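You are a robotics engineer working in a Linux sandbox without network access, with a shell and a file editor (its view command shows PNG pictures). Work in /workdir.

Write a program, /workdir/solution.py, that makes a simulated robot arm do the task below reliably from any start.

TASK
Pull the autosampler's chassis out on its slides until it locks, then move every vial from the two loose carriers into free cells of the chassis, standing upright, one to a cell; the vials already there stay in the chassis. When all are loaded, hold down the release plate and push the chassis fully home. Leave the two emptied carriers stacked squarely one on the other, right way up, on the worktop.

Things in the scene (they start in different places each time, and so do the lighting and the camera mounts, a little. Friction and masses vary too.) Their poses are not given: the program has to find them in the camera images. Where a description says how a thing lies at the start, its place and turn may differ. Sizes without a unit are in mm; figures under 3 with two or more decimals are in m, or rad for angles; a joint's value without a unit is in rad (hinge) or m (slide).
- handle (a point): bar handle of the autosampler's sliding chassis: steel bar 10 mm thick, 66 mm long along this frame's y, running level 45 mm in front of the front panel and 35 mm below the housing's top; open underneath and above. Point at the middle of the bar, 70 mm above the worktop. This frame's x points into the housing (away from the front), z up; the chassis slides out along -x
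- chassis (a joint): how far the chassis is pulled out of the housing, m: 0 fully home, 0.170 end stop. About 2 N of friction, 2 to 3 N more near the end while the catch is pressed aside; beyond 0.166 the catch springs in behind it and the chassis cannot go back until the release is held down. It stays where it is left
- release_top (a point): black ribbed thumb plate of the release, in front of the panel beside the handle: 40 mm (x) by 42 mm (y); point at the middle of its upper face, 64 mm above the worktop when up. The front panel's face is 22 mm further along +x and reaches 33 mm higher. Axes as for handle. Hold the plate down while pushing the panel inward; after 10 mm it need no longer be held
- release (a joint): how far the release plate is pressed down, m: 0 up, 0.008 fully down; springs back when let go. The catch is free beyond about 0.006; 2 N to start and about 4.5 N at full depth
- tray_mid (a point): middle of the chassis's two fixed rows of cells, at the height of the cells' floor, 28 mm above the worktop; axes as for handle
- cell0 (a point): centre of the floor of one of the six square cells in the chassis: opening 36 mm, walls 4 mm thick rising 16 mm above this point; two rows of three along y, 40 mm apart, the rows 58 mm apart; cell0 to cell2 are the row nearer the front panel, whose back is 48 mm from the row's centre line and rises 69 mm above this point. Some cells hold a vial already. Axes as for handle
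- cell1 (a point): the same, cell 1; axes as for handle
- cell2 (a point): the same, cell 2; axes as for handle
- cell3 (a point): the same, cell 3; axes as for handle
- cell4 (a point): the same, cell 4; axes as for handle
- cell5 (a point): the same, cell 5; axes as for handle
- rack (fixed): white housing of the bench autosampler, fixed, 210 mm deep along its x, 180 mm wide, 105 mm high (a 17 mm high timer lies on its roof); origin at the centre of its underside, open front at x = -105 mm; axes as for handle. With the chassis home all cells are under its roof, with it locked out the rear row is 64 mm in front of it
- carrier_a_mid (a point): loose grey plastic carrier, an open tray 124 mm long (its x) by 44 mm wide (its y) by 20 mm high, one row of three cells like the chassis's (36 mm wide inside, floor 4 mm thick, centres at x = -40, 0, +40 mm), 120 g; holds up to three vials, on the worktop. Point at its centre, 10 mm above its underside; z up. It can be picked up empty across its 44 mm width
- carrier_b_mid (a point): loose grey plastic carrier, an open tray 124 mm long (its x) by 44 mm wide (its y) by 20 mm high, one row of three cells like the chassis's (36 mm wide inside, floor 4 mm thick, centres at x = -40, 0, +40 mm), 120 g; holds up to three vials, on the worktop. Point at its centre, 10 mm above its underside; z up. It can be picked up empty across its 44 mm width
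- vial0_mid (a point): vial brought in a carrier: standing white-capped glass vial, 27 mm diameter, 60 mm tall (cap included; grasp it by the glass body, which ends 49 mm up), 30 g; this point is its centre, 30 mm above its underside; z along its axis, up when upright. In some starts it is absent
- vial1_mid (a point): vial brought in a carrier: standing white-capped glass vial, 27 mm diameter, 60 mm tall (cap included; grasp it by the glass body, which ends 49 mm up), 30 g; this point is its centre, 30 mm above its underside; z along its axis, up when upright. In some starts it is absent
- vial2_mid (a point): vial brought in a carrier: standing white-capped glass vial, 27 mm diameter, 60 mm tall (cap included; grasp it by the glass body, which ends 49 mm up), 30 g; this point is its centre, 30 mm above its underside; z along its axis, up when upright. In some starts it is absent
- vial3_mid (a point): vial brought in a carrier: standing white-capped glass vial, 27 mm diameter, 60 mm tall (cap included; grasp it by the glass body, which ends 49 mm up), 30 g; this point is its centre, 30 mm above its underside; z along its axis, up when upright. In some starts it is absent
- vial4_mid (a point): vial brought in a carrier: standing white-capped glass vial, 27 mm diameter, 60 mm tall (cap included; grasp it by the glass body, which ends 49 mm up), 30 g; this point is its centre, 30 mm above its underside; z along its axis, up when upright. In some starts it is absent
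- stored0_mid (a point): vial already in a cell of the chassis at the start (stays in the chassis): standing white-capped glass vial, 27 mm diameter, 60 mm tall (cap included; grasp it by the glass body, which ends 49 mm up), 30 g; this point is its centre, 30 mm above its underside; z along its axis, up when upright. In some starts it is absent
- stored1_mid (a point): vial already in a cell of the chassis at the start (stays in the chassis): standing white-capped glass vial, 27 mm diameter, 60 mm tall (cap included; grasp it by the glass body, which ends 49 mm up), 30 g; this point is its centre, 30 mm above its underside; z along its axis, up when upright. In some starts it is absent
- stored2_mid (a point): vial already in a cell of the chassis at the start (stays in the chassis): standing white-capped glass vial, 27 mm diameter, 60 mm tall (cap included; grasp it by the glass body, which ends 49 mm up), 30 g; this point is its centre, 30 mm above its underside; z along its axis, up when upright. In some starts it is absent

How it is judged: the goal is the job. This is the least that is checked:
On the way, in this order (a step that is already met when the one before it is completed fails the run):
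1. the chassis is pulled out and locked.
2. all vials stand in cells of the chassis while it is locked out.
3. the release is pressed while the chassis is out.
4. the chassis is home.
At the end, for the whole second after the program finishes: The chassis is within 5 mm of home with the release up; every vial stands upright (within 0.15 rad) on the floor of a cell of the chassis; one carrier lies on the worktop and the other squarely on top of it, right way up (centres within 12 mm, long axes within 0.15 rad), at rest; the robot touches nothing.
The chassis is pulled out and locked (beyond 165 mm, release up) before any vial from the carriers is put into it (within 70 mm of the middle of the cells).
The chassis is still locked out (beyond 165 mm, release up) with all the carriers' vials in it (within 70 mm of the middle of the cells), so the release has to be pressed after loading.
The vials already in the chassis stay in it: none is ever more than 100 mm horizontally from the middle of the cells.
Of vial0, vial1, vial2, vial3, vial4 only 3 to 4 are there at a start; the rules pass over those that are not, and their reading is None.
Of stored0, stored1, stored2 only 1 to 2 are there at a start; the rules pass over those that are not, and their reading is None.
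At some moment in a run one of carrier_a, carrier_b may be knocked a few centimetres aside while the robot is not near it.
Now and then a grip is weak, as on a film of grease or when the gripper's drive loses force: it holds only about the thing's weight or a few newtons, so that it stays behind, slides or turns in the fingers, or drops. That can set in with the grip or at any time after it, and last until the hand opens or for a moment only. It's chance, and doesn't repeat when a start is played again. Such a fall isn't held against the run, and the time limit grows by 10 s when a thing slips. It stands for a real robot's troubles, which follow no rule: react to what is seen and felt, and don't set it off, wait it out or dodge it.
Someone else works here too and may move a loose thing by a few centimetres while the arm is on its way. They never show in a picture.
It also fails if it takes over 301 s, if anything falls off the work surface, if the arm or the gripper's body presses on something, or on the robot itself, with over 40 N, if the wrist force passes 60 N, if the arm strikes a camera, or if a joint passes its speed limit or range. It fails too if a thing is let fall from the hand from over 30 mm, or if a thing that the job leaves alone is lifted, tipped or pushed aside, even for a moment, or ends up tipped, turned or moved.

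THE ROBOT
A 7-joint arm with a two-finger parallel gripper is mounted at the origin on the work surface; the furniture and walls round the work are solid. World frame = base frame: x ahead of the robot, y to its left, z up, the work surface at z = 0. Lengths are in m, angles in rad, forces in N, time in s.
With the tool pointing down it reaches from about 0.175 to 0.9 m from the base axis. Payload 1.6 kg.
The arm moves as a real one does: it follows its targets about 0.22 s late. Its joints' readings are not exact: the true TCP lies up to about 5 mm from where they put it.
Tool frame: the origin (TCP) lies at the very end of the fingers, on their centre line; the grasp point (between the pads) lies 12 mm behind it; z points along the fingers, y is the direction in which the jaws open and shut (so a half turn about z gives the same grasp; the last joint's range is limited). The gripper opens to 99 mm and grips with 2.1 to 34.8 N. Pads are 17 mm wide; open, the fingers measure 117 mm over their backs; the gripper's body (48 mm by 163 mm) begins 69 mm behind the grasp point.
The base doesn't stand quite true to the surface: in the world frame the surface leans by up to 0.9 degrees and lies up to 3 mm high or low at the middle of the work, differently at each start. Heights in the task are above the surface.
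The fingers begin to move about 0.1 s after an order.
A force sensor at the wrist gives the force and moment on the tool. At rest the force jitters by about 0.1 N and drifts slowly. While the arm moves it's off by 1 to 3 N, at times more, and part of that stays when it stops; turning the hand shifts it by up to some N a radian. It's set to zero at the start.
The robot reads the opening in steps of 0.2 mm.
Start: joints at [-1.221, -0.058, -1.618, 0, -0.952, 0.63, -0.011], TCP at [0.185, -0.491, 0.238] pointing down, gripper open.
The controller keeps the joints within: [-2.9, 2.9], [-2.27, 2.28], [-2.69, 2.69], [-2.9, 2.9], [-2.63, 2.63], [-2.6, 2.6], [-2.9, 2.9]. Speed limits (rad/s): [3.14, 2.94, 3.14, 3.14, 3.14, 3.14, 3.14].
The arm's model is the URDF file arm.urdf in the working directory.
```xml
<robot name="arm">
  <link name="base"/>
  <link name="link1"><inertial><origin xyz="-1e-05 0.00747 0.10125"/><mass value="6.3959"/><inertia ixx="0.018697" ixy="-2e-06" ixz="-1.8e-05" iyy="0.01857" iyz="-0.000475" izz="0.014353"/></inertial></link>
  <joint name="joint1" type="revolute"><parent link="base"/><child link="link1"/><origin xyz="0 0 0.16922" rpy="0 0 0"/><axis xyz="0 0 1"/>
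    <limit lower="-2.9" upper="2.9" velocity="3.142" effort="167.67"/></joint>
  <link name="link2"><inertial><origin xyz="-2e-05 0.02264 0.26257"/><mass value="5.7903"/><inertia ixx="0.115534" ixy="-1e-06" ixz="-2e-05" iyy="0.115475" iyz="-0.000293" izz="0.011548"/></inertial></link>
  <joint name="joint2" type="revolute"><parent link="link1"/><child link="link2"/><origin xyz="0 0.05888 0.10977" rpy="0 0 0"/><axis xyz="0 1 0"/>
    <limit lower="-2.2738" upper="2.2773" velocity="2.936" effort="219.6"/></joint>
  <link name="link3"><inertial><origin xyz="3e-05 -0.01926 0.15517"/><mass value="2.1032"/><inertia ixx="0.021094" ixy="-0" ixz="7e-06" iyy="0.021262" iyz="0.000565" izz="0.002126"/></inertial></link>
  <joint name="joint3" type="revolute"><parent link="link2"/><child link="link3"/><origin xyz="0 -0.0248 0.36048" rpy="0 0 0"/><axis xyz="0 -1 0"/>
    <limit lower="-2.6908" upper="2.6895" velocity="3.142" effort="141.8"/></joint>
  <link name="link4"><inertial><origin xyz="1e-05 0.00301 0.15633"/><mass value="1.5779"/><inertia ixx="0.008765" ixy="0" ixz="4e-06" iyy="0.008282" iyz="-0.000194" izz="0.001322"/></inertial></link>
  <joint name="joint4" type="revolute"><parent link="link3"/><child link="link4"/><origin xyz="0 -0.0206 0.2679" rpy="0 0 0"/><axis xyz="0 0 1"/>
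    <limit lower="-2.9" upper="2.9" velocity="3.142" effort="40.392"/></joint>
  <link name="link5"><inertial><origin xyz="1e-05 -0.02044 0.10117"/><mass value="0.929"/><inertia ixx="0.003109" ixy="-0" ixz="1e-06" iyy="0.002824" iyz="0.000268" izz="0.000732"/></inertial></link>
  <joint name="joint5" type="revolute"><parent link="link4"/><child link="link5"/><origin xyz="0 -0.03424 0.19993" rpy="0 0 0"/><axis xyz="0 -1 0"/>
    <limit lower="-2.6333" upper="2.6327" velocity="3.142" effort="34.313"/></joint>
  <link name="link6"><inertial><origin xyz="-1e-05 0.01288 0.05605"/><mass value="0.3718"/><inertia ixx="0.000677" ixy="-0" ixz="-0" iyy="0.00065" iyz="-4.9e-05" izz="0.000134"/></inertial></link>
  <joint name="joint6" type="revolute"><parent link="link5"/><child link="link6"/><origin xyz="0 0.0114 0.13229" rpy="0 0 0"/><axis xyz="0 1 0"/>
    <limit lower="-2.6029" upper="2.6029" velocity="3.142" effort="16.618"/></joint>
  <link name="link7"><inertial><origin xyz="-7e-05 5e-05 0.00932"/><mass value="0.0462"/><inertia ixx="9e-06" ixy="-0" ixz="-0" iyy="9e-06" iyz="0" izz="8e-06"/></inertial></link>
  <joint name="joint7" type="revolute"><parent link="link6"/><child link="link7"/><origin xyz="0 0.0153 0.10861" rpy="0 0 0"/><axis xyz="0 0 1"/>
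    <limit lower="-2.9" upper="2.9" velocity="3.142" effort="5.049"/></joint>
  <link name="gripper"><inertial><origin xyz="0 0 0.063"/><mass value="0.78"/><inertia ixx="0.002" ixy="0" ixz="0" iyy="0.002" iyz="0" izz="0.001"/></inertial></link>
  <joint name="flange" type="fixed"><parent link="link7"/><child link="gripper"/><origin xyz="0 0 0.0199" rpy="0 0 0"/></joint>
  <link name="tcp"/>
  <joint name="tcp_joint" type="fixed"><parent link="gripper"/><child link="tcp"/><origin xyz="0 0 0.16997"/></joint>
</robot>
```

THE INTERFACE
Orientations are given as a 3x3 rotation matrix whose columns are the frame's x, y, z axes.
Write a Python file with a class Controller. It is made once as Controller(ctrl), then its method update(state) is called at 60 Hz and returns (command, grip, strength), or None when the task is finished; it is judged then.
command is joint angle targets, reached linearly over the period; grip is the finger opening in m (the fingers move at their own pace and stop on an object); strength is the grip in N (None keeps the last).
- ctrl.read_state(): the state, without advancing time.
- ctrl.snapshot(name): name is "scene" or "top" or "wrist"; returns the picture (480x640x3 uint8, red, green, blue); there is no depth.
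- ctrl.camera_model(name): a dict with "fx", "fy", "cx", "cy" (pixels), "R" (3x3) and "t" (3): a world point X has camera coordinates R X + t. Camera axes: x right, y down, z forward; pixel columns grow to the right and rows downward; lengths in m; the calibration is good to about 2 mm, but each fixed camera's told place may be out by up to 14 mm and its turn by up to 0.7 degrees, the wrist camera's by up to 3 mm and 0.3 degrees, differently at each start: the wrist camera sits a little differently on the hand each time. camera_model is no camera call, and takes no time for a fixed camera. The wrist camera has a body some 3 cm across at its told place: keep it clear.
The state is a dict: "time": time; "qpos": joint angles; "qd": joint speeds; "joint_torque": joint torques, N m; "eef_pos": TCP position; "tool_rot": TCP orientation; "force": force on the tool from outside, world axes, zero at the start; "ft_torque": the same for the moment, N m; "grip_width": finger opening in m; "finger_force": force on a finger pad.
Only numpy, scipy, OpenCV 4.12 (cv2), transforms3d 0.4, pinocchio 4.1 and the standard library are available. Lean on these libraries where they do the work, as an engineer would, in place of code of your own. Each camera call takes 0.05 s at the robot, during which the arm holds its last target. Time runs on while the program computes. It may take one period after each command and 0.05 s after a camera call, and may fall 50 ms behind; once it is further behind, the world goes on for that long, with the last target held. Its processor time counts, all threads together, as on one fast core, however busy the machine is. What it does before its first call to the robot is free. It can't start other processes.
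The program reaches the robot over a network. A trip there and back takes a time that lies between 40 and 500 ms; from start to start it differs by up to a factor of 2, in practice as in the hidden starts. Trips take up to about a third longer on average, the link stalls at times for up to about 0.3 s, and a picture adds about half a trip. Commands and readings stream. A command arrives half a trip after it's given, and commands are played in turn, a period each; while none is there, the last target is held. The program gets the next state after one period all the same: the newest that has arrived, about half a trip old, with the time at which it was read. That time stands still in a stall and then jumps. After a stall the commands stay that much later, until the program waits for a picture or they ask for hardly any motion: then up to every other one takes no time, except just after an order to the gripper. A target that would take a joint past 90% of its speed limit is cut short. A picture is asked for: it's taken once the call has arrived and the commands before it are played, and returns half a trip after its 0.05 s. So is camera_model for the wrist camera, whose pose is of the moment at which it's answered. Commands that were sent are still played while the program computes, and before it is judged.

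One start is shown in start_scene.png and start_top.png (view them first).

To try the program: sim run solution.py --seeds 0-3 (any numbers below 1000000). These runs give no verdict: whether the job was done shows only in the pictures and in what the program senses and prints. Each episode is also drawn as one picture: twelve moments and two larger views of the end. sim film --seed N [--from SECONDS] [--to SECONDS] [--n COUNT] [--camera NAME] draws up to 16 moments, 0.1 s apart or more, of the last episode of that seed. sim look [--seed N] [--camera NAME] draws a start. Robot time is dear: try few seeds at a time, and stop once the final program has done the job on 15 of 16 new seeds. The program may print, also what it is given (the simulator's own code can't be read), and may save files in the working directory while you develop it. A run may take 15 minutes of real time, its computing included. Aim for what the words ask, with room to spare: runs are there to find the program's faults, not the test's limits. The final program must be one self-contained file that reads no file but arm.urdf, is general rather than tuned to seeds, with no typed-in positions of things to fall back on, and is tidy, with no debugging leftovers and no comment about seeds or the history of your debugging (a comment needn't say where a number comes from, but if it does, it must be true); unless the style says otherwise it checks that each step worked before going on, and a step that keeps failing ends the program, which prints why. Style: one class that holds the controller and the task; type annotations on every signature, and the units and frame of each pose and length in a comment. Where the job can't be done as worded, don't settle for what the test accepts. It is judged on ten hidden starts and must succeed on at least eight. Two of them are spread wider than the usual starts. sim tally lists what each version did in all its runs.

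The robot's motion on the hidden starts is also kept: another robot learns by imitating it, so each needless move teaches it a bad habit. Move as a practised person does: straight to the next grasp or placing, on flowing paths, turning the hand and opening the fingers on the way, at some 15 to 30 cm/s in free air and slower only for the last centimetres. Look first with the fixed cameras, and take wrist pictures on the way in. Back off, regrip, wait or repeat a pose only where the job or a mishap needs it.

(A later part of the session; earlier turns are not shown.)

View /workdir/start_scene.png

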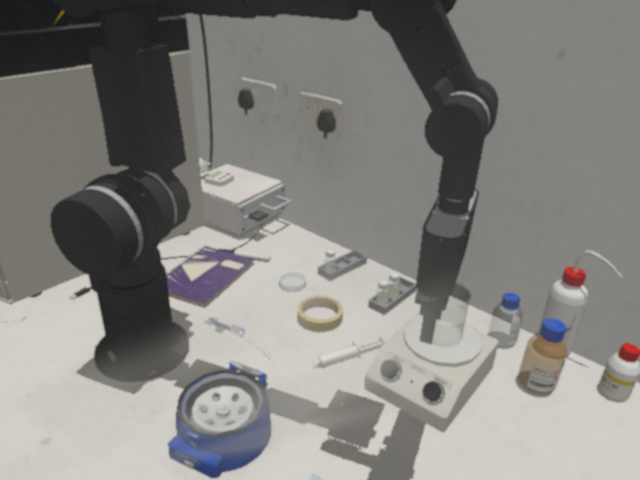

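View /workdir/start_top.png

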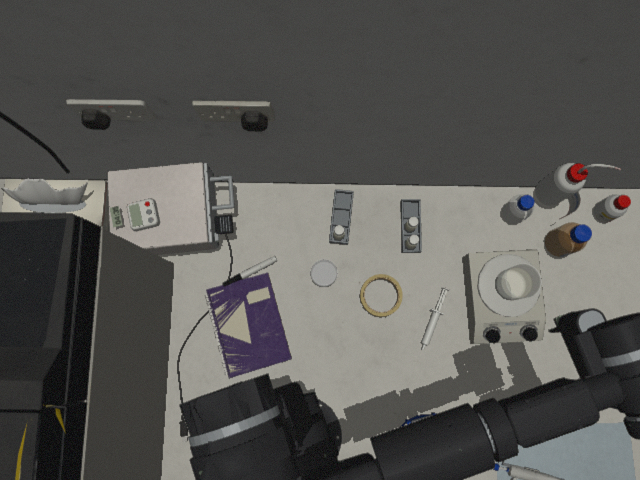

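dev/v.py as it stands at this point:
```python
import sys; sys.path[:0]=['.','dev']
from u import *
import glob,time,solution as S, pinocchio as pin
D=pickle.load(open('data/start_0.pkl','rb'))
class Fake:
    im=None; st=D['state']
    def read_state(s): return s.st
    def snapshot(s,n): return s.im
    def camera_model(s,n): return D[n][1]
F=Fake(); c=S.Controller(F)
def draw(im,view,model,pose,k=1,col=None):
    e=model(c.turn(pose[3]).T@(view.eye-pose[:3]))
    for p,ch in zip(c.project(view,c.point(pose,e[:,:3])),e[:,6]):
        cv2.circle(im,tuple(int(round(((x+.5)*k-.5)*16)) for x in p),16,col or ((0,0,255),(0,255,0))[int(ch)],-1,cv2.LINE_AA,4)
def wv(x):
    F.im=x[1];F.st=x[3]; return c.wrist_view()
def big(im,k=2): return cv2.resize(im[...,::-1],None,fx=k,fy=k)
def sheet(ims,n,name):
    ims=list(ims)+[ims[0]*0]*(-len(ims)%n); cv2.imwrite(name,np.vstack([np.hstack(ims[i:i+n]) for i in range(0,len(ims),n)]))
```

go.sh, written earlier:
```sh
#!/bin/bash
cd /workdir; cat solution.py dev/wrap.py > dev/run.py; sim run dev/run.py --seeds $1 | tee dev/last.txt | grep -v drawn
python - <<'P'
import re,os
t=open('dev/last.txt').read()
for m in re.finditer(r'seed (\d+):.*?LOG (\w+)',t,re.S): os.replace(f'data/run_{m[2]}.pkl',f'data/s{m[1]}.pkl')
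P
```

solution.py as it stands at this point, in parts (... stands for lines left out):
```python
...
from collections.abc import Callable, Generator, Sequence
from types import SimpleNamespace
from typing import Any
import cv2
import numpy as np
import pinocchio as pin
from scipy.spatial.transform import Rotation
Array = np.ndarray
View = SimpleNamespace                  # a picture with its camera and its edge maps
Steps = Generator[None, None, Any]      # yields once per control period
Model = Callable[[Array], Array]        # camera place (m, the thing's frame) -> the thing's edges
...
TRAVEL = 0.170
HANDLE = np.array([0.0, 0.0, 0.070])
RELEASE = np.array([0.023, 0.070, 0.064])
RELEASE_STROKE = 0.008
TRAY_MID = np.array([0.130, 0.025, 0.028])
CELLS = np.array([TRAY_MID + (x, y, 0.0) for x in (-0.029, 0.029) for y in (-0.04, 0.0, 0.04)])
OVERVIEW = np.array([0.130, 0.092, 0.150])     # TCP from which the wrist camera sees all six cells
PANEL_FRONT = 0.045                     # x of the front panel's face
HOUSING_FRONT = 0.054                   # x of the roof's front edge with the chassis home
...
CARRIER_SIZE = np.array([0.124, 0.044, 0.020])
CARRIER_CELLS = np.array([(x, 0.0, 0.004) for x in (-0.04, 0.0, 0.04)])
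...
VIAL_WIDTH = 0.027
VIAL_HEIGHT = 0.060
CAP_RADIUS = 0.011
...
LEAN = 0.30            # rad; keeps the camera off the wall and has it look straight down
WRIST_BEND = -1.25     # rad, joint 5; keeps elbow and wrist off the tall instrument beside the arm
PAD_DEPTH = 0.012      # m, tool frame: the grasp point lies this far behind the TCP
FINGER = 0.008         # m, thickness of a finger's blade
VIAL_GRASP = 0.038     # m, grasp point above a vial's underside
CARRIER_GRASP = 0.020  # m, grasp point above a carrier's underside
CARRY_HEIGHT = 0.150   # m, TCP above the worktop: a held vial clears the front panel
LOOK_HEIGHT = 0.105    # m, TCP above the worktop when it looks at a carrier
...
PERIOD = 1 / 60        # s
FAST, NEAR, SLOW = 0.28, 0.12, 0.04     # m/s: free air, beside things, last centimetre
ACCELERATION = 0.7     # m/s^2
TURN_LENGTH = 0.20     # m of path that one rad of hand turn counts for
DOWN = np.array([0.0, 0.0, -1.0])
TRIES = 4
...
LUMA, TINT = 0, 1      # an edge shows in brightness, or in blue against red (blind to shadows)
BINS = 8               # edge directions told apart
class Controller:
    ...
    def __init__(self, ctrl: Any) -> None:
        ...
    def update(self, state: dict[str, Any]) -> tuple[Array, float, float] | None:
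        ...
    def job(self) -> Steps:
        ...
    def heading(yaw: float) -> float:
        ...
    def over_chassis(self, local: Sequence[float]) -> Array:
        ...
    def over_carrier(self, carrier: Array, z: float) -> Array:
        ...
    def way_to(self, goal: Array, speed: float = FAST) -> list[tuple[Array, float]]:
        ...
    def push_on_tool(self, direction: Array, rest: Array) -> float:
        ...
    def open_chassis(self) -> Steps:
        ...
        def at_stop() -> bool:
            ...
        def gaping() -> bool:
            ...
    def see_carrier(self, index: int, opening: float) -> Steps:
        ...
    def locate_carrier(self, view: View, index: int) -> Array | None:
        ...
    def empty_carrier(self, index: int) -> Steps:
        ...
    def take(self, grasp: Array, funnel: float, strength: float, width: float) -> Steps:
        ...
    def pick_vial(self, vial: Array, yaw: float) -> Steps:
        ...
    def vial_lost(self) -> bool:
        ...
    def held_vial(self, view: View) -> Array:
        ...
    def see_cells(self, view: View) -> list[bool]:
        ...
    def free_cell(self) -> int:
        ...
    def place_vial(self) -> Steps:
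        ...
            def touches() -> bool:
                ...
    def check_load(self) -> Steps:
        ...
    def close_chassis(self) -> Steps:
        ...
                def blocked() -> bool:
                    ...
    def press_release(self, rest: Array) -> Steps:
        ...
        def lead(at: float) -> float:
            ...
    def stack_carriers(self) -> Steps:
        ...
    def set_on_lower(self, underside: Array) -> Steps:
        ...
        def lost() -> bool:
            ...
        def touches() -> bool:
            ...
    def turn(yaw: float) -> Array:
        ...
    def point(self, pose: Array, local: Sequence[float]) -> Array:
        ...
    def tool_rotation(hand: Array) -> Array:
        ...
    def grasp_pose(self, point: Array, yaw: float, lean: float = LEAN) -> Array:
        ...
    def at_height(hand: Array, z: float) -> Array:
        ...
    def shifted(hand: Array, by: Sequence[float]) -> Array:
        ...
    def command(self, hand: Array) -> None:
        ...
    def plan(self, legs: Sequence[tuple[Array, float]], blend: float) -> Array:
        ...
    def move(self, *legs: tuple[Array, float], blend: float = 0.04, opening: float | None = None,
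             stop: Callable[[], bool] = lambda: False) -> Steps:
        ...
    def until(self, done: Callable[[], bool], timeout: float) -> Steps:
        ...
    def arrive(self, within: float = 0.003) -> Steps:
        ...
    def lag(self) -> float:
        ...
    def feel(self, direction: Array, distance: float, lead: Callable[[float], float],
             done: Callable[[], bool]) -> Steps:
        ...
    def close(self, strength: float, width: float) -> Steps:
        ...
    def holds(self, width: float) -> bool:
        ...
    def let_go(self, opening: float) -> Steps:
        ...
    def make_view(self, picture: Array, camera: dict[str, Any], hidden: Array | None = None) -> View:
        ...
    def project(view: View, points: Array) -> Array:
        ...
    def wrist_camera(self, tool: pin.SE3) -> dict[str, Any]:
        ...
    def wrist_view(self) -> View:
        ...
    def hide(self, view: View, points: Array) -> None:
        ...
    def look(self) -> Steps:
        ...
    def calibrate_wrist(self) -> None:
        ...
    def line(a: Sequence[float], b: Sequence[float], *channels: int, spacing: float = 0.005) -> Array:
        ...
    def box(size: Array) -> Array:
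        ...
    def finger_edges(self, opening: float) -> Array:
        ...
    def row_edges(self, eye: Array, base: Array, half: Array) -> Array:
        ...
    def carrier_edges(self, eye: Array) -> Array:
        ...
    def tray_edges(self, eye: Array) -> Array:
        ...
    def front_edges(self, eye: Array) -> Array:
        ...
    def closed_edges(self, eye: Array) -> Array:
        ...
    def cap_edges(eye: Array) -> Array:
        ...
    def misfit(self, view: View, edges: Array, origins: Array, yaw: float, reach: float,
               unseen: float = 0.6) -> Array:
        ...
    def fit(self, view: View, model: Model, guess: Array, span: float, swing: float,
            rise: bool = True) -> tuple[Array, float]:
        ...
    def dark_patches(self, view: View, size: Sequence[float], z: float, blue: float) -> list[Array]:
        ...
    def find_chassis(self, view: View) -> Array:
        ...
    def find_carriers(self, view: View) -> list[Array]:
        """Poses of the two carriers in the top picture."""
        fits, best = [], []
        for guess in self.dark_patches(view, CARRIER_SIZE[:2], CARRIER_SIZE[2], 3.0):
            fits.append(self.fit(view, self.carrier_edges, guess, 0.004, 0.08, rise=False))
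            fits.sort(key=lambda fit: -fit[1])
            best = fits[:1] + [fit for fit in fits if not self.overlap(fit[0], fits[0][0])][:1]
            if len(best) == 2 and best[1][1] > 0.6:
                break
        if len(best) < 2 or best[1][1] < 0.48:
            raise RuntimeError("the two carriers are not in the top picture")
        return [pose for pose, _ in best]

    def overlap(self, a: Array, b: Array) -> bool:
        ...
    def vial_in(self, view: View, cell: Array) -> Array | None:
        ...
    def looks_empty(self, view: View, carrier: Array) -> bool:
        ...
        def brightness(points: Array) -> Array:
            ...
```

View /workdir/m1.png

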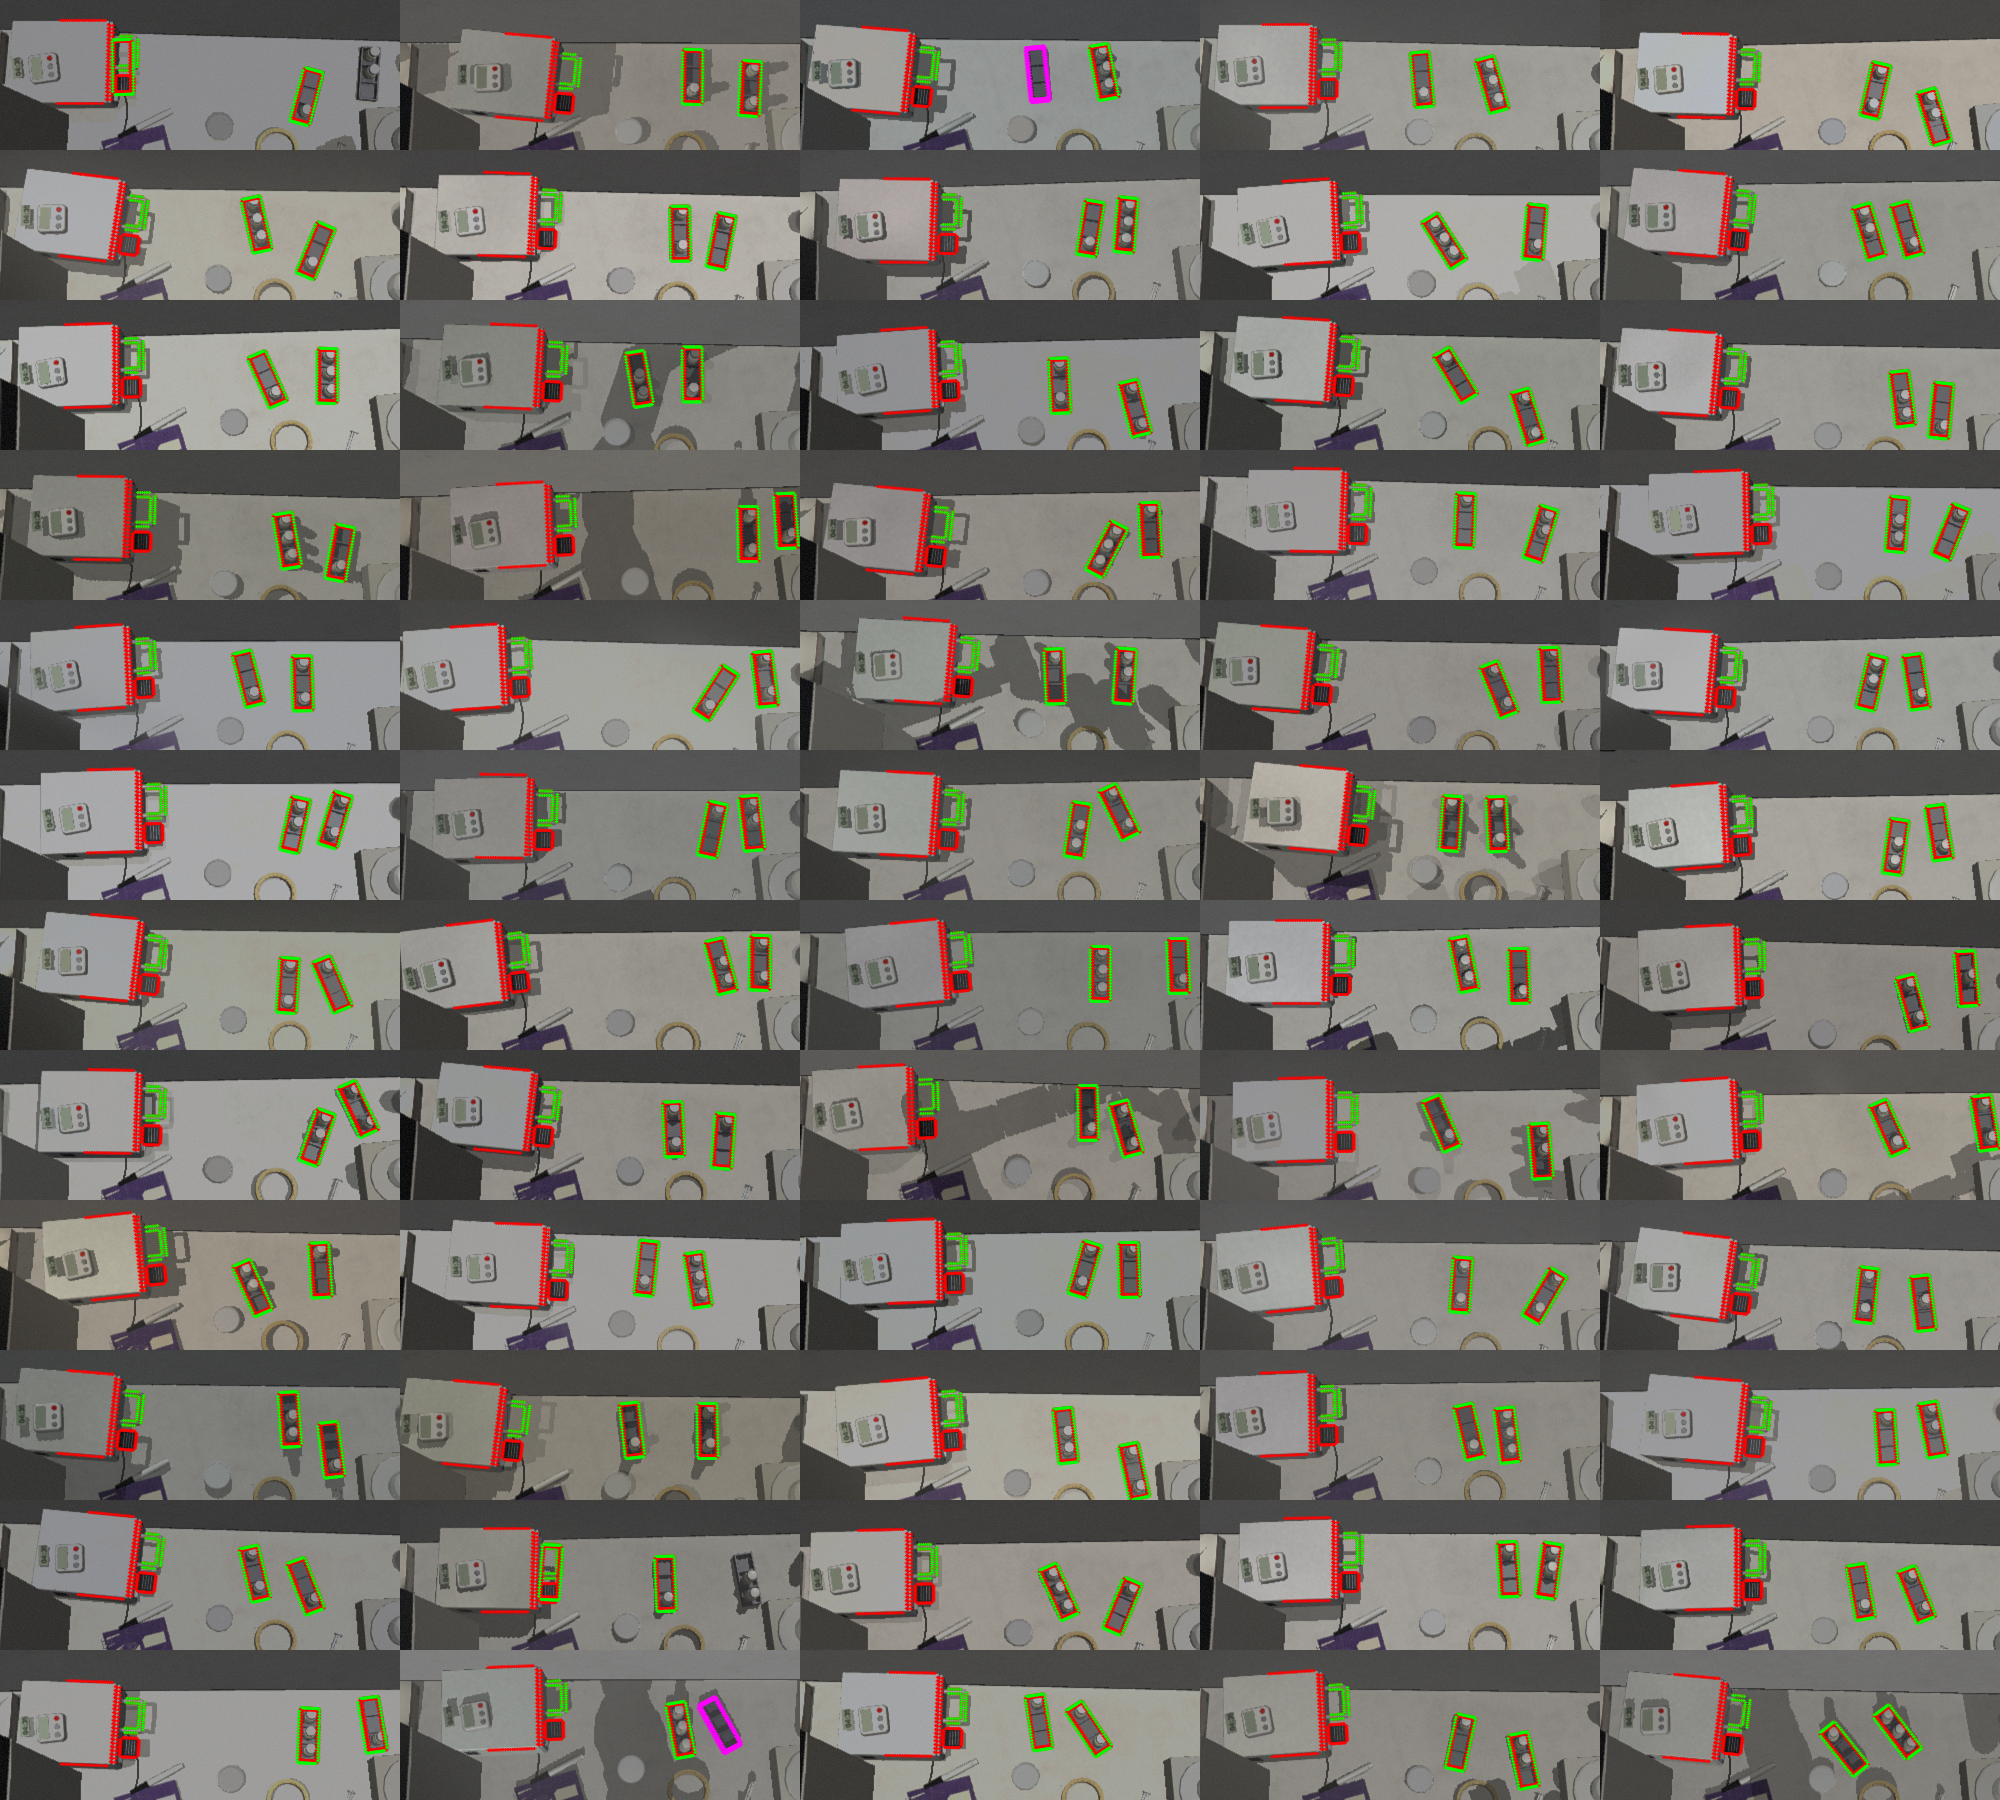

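```bash
cd /workdir; python - <<'E'
s=open('solution.py').read()
s=s.replace("""CARRIER_SIZE[2], 3.0):
""","""CARRIER_SIZE[2], 3.0):
            if np.linalg.norm((guess - self.chassis)[:2]) < 0.13:      # the autosampler's own front
                continue
""").replace("best[1][1] < 0.48","best[1][1] < 0.42")
open('solution.py','w').write(s)
E
cat > dev/rep.py <<'E'
from v import *
def load(s):
    f=open(f'data/s{s}.pkl','rb'); L=[]
    try:
        while 1: L.append(pickle.load(f))
    except EOFError: return L
def rep(s,phases=True):
    ph=None; pk=0; ey=0
    for r in load(s):
        if r[0]=='st':
            st=r[1]
            if r[5]!=ph:
                if phases: print('%6.2f %-60s'%(st['time'],r[5]),st['eef_pos'],'w%.4f'%st['grip_width'],'prevpeak %.1f'%pk,st['force'].round(1))
                ph=r[5]; pk=0
            pk=max(pk,np.linalg.norm(st['force']))
        elif r[0]=='pic': print('%6.2f PIC'%r[3]['time'],r[1],r[4])
        elif r[0]=='fit' and not r[8].startswith('find') and (r[1]!='cap_edges' or r[7]>.33 or r[8]!='vial_in'): print('          fit',r[1],r[8],r[6],'d',((r[6]-r[2])*1000).round(1),'%.2f'%r[7])
def pics(s,name='m1.png',sel=None,k=0.75,n=4):
    ims=[];L=load(s); cams={r[1]:r[2] for r in L if r[0]=='cam'}; v=None
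    for r in L:
        if r[0]=='pic':
            if r[1]=='wrist' and r[4]=='job':
                D['wrist']=(0,cams['wrist']);F.im=r[2];F.st=r[3];c.calibrate_wrist(); v=None; continue
            if r[1]=='wrist': F.im=r[2];F.st=r[3];v=c.wrist_view()
            else: v=c.make_view(r[2],cams[r[1]])
            ims.append(big(r[2],k)); cv2.putText(ims[-1],'%d %.1f %s'%(len(ims)-1,r[3]['time'],r[4]),(5,15),0,.5,(0,255,255))
        elif r[0]=='fit' and v is not None and r[7]>.4 and hasattr(c,r[1]): draw(ims[-1],v,getattr(c,r[1]),r[6],k)
    if sel: ims=[ims[i] for i in sel]
    sheet(ims,n,name)
if __name__=='__main__':
    rep(sys.argv[1],len(sys.argv)<3); pics(sys.argv[1])
E
dev/go.sh 0; python dev/rep.py 0
```

View /workdir/m1.png

```text
seed 0: ran (54.14 s, 1.39 s of it while the program computed)
  peaks (forces smoothed over 0.04 s; joint_speed as a share of its limit): {'wrist_N': 14.24, 'joint_speed': 0.5}; upsets: ['carrier_a knocked at 42.9 s']
  printed:
    LOG ee06382f
    The handle slipped; gripping it again.
    Stopped: the wrist camera does not find the lower carrier.
1 run
  0.17 PIC top 
  0.50 PIC wrist update
  0.00 open_chassis/move                                            [ 0.1853 -0.4911  0.2383] w0.0991 prevpeak 0.0 [0. 0. 0.]
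  4.03 open_chassis/look/arrive/until                               [0.4513 0.0616 0.161 ] w0.0341 prevpeak 3.5 [-2.2  0.9 -0.4]
  4.70 PIC wrist open_chassis
          fit closed_edges open_chassis [0.4923 0.1018 0.005  1.4484] d [-8.9  2.8  5.   0. ] 0.58
  4.46 open_chassis/move                                            [0.4702 0.1003 0.1554] w0.0341 prevpeak 2.7 [-1.6 -0.4 -1. ]
  5.74 open_chassis/arrive/until                                    [0.4952 0.1016 0.0966] w0.0341 prevpeak 3.5 [-1.4 -1.1  0.4]
  6.04 open_chassis/close/until                                     [0.4952 0.1008 0.0689] w0.0341 prevpeak 2.4 [-1.7 -0.6 -0.7]
  6.39 open_chassis/move                                            [0.4962 0.1012 0.0666] w0.0117 prevpeak 2.3 [-0.4 -8.6  0.9]
  8.05 open_chassis/until                                           [ 0.4785 -0.0543  0.0654] w0.0098 prevpeak 15.4 [ 5.3  6.9 -9.2]
  8.06 open_chassis/arrive/until                                    [ 0.4785 -0.0547  0.0654] w0.0098 prevpeak 12.7 [ 5.3 10.8 -8.8]
  9.57 open_chassis/let_go/until                                    [ 0.4767 -0.0699  0.0653] w0.0098 prevpeak 14.9 [  5.5   5.2 -10.7]
  9.83 open_chassis/close/until                                     [ 0.4764 -0.07    0.0653] w0.0109 prevpeak 13.1 [-1.9 -1.   0.2]
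 10.14 open_chassis/move                                            [ 0.4744 -0.071   0.0652] w0.0123 prevpeak 13.6 [ 0.5 12.8 -2.2]
 10.29 open_chassis/let_go/until                                    [ 0.4745 -0.0696  0.0652] w0.0098 prevpeak 14.8 [ 0.1  9.6 -1.7]
 10.43 empty_carrier/see_carrier/move                               [ 0.4745 -0.0702  0.0652] w0.0117 prevpeak 9.9 [-1.6 -0.5 -0.5]
 11.36 empty_carrier/see_carrier/look/arrive/until                  [ 0.4621 -0.0957  0.1128] w0.0280 prevpeak 3.4 [-2.3 -1.4 -0.3]
 11.97 PIC wrist see_carrier
          fit carrier_edges locate_carrier [ 0.4636 -0.1252  0.0025  0.0445] d [ 4.6 -0.9 -2.5  6.1] 0.71
          fit cap_edges vial_in [ 0.4228 -0.1259  0.0665  0.    ] d [-0.7  1.1  0.   0. ] 0.75
 11.72 empty_carrier/pick_vial/take/move                            [ 0.4459 -0.1239  0.112 ] w0.0439 prevpeak 3.7 [-1.8 -1.3 -0.1]
 12.92 empty_carrier/pick_vial/take/arrive/until                    [ 0.4274 -0.1258  0.0615] w0.0441 prevpeak 3.3 [-2.2 -1.4 -0.9]
 13.20 empty_carrier/pick_vial/take/close/until                     [ 0.4258 -0.1254  0.0366] w0.0441 prevpeak 2.8 [-2.3 -0.9 -0.4]
 13.55 empty_carrier/place_vial/move                                [ 0.427  -0.126   0.0341] w0.0263 prevpeak 2.9 [-2.5 -0.9  0.9]
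 15.22 empty_carrier/place_vial/look/arrive/until                   [0.4046 0.0276 0.1565] w0.0263 prevpeak 7.2 [-1.7 -0.2 -1.4]
 15.85 PIC wrist place_vial
          fit cap_edges held_vial [0.3928 0.0723 0.1886 0.    ] d [ 0.  -0.6  0.   0. ] 0.57
          fit cap_edges held_vial [0.3926 0.0724 0.1877 0.    ] d [-0.2 -0.5 -0.9  0. ] 0.59
          fit cap_edges held_vial [0.3926 0.0724 0.1875 0.    ] d [-0.2 -0.5  6.9  0. ] 0.57
          fit cap_edges held_vial [0.3966 0.0711 0.1701 0.    ] d [ 3.8 -1.9 -2.5  0. ] 0.41
          fit tray_edges see_cells [ 0.4719 -0.0669  0.0044  1.4484] d [ 0.3  0.  -0.6  0. ] 0.74
          fit cap_edges vial_in [0.4985 0.0311 0.0924 0.    ] d [-0.6 -0.4  0.   0. ] 0.84
          fit cap_edges vial_in [0.4655 0.0921 0.0924 0.    ] d [-1.  -1.9  0.   0. ] 0.88
 15.60 empty_carrier/place_vial/move                                [0.3967 0.0708 0.1556] w0.0263 prevpeak 3.2 [-1.5 -1.  -0.8]
 17.77 empty_carrier/place_vial/until                               [0.463  0.0363 0.0783] w0.0263 prevpeak 3.4 [-2.3 -0.2 -1.2]
 18.13 empty_carrier/place_vial/let_go/until                        [0.4632 0.0364 0.0627] w0.0263 prevpeak 2.6 [-2.2 -0.5 -1. ]
 18.38 empty_carrier/see_carrier/move                               [0.4634 0.0365 0.0605] w0.0274 prevpeak 2.8 [-1.8 -0.7 -0.5]
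 20.32 empty_carrier/see_carrier/look/arrive/until                  [ 0.3809 -0.219   0.1147] w0.0439 prevpeak 4.4 [-1.9 -1.5 -1.2]
 20.95 PIC wrist see_carrier
          fit carrier_edges locate_carrier [ 0.3857 -0.2587  0.0013  0.3423] d [  5.8  -3.2  -3.8 -21.5] 0.67
          fit cap_edges vial_in [ 0.3466 -0.2718  0.0653  0.    ] d [-1.5  0.4  0.   0. ] 0.74
          fit cap_edges vial_in [ 0.3857 -0.2594  0.0653  0.    ] d [ 0.  -0.7  0.   0. ] 0.78
 20.73 empty_carrier/pick_vial/take/move                            [ 0.367  -0.2585  0.1107] w0.0441 prevpeak 3.9 [-2.4 -1.3 -1.1]
 21.92 empty_carrier/pick_vial/take/arrive/until                    [ 0.3506 -0.2702  0.0598] w0.0441 prevpeak 3.4 [-2.3 -0.9  0.7]
 22.33 empty_carrier/pick_vial/take/close/until                     [ 0.3499 -0.2704  0.0331] w0.0441 prevpeak 3.2 [-2.  -1.  -0.5]
 22.76 empty_carrier/place_vial/move                                [ 0.35   -0.2707  0.0321] w0.0265 prevpeak 2.9 [-2.5 -1.2  0.8]
 24.90 empty_carrier/place_vial/look/arrive/until                   [ 0.3993 -0.0541  0.1558] w0.0265 prevpeak 5.2 [-2.4 -0.2 -1. ]
 25.73 PIC wrist place_vial
          fit cap_edges held_vial [0.4156 0.0405 0.1882 0.    ] d [-0.4 -0.4  0.   0. ] 0.69
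          fit cap_edges held_vial [0.4156 0.0405 0.1879 0.    ] d [-0.5 -0.3 -0.3  0. ] 0.69
          fit cap_edges held_vial [0.4155 0.0407 0.1877 0.    ] d [-0.5 -0.2  7.5  0. ] 0.69
          fit cap_edges held_vial [0.4197 0.0387 0.1728 0.    ] d [ 3.6 -2.2  0.6  0. ] 0.37
          fit tray_edges place_vial [ 0.4727 -0.0671  0.0044  1.4484] d [ 0.7 -0.3  0.   0. ] 0.63
 25.51 empty_carrier/place_vial/move                                [0.419  0.039  0.1549] w0.0265 prevpeak 3.7 [-1.8 -0.9 -0.6]
 27.13 empty_carrier/place_vial/until                               [0.4243 0.0408 0.0729] w0.0265 prevpeak 3.9 [-1.7 -0.6 -1. ]
 27.58 empty_carrier/place_vial/let_go/until                        [0.4244 0.0409 0.0616] w0.0265 prevpeak 2.6 [-1.9 -0.2 -0.7]
 27.85 empty_carrier/see_carrier/move                               [0.4246 0.041  0.0596] w0.0284 prevpeak 2.6 [-2.4 -0.6 -0.5]
 29.78 empty_carrier/see_carrier/look/arrive/until                  [ 0.3896 -0.1624  0.1151] w0.0403 prevpeak 4.1 [-2.6  1.   0.7]
 30.68 PIC wrist see_carrier
          fit carrier_edges locate_carrier [ 0.3858 -0.259   0.0019  0.3423] d [ 0.1 -0.3  0.6  0. ] 0.81
          fit cap_edges vial_in [ 0.3862 -0.2593  0.0659  0.    ] d [ 0.4 -0.4  0.   0. ] 0.82
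 30.42 empty_carrier/pick_vial/take/move                            [ 0.3717 -0.2609  0.1054] w0.0441 prevpeak 4.2 [-1.9 -1.6 -0.7]
 31.60 empty_carrier/pick_vial/take/arrive/until                    [ 0.3888 -0.2585  0.0612] w0.0441 prevpeak 3.3 [-2.5 -1.9 -0.3]
 31.98 empty_carrier/pick_vial/take/close/until                     [ 0.3894 -0.2576  0.0342] w0.0441 prevpeak 3.2 [-2.2 -1.2 -0.6]
 32.38 empty_carrier/place_vial/move                                [ 0.3897 -0.2583  0.0329] w0.0274 prevpeak 2.8 [-2.2 -1.4 -0.1]
 34.67 empty_carrier/place_vial/look/arrive/until                   [0.4897 0.0357 0.1558] w0.0265 prevpeak 5.4 [-2.  -0.2 -0.5]
 35.35 PIC wrist place_vial
          fit cap_edges held_vial [0.5037 0.0884 0.1884 0.    ] d [0.4 0.  0.  0. ] 0.53
          fit cap_edges held_vial [0.5032 0.0886 0.1865 0.    ] d [-0.1  0.2 -1.9  0. ] 0.58
          fit cap_edges held_vial [0.5032 0.0886 0.186  0.    ] d [-0.1  0.2  5.6  0. ] 0.56
          fit cap_edges held_vial [0.508  0.086  0.1771 0.    ] d [ 4.7 -2.4  4.7  0. ] 0.36
          fit tray_edges place_vial [ 0.4715 -0.0665  0.0044  1.4484] d [-1.1  0.6  0.   0. ] 0.48
 35.12 empty_carrier/place_vial/move                                [0.5061 0.0863 0.155 ] w0.0265 prevpeak 3.0 [-1.4 -0.8 -0.9]
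 36.71 empty_carrier/place_vial/until                               [0.5094 0.0887 0.0739] w0.0265 prevpeak 3.9 [-2.1 -0.7 -1.1]
 36.98 empty_carrier/place_vial/let_go/until                        [0.5095 0.0888 0.0636] w0.0265 prevpeak 2.5 [-1.6 -0.3 -0.7]
 37.23 check_load/move                                              [0.5096 0.0888 0.0614] w0.0284 prevpeak 2.3 [-1.8 -0.9 -0.3]
 38.39 check_load/look/arrive/until                                 [0.4388 0.0797 0.149 ] w0.0326 prevpeak 3.1 [-2.1 -1.5  0.3]
 39.09 PIC wrist check_load
          fit tray_edges see_cells [ 0.4715 -0.0675  0.005   1.4484] d [-0.1 -1.   0.6  0. ] 0.68
          fit cap_edges vial_in [0.4983 0.0309 0.093  0.    ] d [-0.4  0.   0.   0. ] 0.85
          fit cap_edges vial_in [0.4586 0.0365 0.093  0.    ] d [-0.4  0.8  0.   0. ] 0.84
          fit cap_edges vial_in [0.4204 0.0414 0.093  0.    ] d [1.1 0.8 0.  0. ] 0.82
          fit cap_edges vial_in [0.5054 0.0888 0.093  0.    ] d [-0.4  0.4  0.   0. ] 0.83
          fit cap_edges vial_in [0.4653 0.0916 0.093  0.    ] d [-0.8 -1.8  0.   0. ] 0.87
 38.84 close_chassis/move                                           [0.3984 0.0743 0.1553] w0.0201 prevpeak 3.2 [-2.  -0.7 -0.5]
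 40.48 close_chassis/arrive/until                                   [ 0.4036 -0.0436  0.1059] w0.0201 prevpeak 3.9 [-1.1 -0.9 -0.8]
 40.77 close_chassis/press_release/feel                             [ 0.4037 -0.0369  0.0787] w0.0201 prevpeak 2.4 [-2.1 -0.4 -1. ]
 42.77 close_chassis/press_release/move                             [ 0.405  -0.0362  0.0627] w0.0201 prevpeak 5.8 [-2.1 -0.8  5.7]
 42.84 close_chassis/feel                                           [ 0.405  -0.0362  0.0626] w0.0201 prevpeak 6.9 [-2.5 -0.7  6.8]
 44.08 close_chassis/move                                           [ 0.4072 -0.0182  0.0627] w0.0201 prevpeak 9.4 [-3.  -2.9  7.6]
 45.40 close_chassis/feel                                           [0.4182 0.0901 0.0741] w0.0201 prevpeak 8.8 [-3.1 -3.1 -0.7]
 46.37 close_chassis/move                                           [0.4255 0.1355 0.076 ] w0.0199 prevpeak 11.2 [-6.1 -9.   3.3]
 46.75 stack_carriers/see_carrier/move                              [0.4254 0.1363 0.0766] w0.0180 prevpeak 16.3 [-1.4 -9.1 -7.3]
 48.27 stack_carriers/see_carrier/look/arrive/until                 [ 0.4454 -0.0841  0.1103] w0.0491 prevpeak 11.8 [-2.2 -1.1 -0.1]
 48.87 PIC wrist see_carrier
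          fit carrier_edges locate_carrier [ 0.4641 -0.1257  0.0025  0.0414] d [ 0.5 -0.5  0.  -3.1] 0.83
 48.62 stack_carriers/take/move                                     [ 0.4483 -0.1232  0.1078] w0.0621 prevpeak 3.0 [-1.8 -1.5 -0.4]
 49.95 stack_carriers/take/arrive/until                             [ 0.4663 -0.1255  0.0397] w0.0621 prevpeak 3.2 [-2.5  0.  -0.5]
 50.25 stack_carriers/take/close/until                              [ 0.4671 -0.1249  0.0146] w0.0621 prevpeak 2.7 [-1.9 -0.6 -0.4]
 50.59 stack_carriers/set_on_lower/move                             [ 0.4681 -0.1257  0.0121] w0.0439 prevpeak 2.5 [-2.4 -0.2  1.4]
 51.90 stack_carriers/set_on_lower/look/arrive/until                [ 0.4029 -0.1733  0.061 ] w0.0439 prevpeak 8.3 [-2.7 -0.9 -1.7]
 52.58 PIC wrist set_on_lower
          fit carrier_edges set_on_lower [ 0.3479 -0.209   0.0519  0.3423] d [-1.  -0.5  0.   0. ] 0.49
          fit carrier_edges locate_carrier [ 0.3678 -0.2417  0.0019  0.4714] d [-18.   17.3   0.  129.1] 0.12
          fit carrier_edges locate_carrier [ 0.3344 -0.2461 -0.0025  0.4314] d [-51.4  12.9  -4.4  89.1] 0.33
 52.37                                                              [ 0.3541 -0.2073  0.0611] w0.0439 prevpeak 4.6 [-2.6 -1.6 -2.1]
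Traceback (most recent call last):
  File "/workdir/dev/rep.py", line 31, in <module>
    rep(sys.argv[1],len(sys.argv)<3); pics(sys.argv[1])
                                      ~~~~^^^^^^^^^^^^^
  File "/workdir/dev/rep.py", line 24, in pics
    if r[1]=='wrist': F.im=r[2];F.st=r[3];v=c.wrist_view()
                                            ~~~~~~~~~~~~^^
  File "/workdir/solution.py", line 602, in wrist_view
    view = self.make_view(picture, self.wrist_camera(tool))
  File "/workdir/solution.py", line 581, in make_view
    matrix = np.array([[camera["fx"], 0, camera["cx"]], [0, camera["fy"], camera["cy"]], [0, 0, 1]])
                        ~~~~~~^^^^^^
KeyError: 'fx'
```

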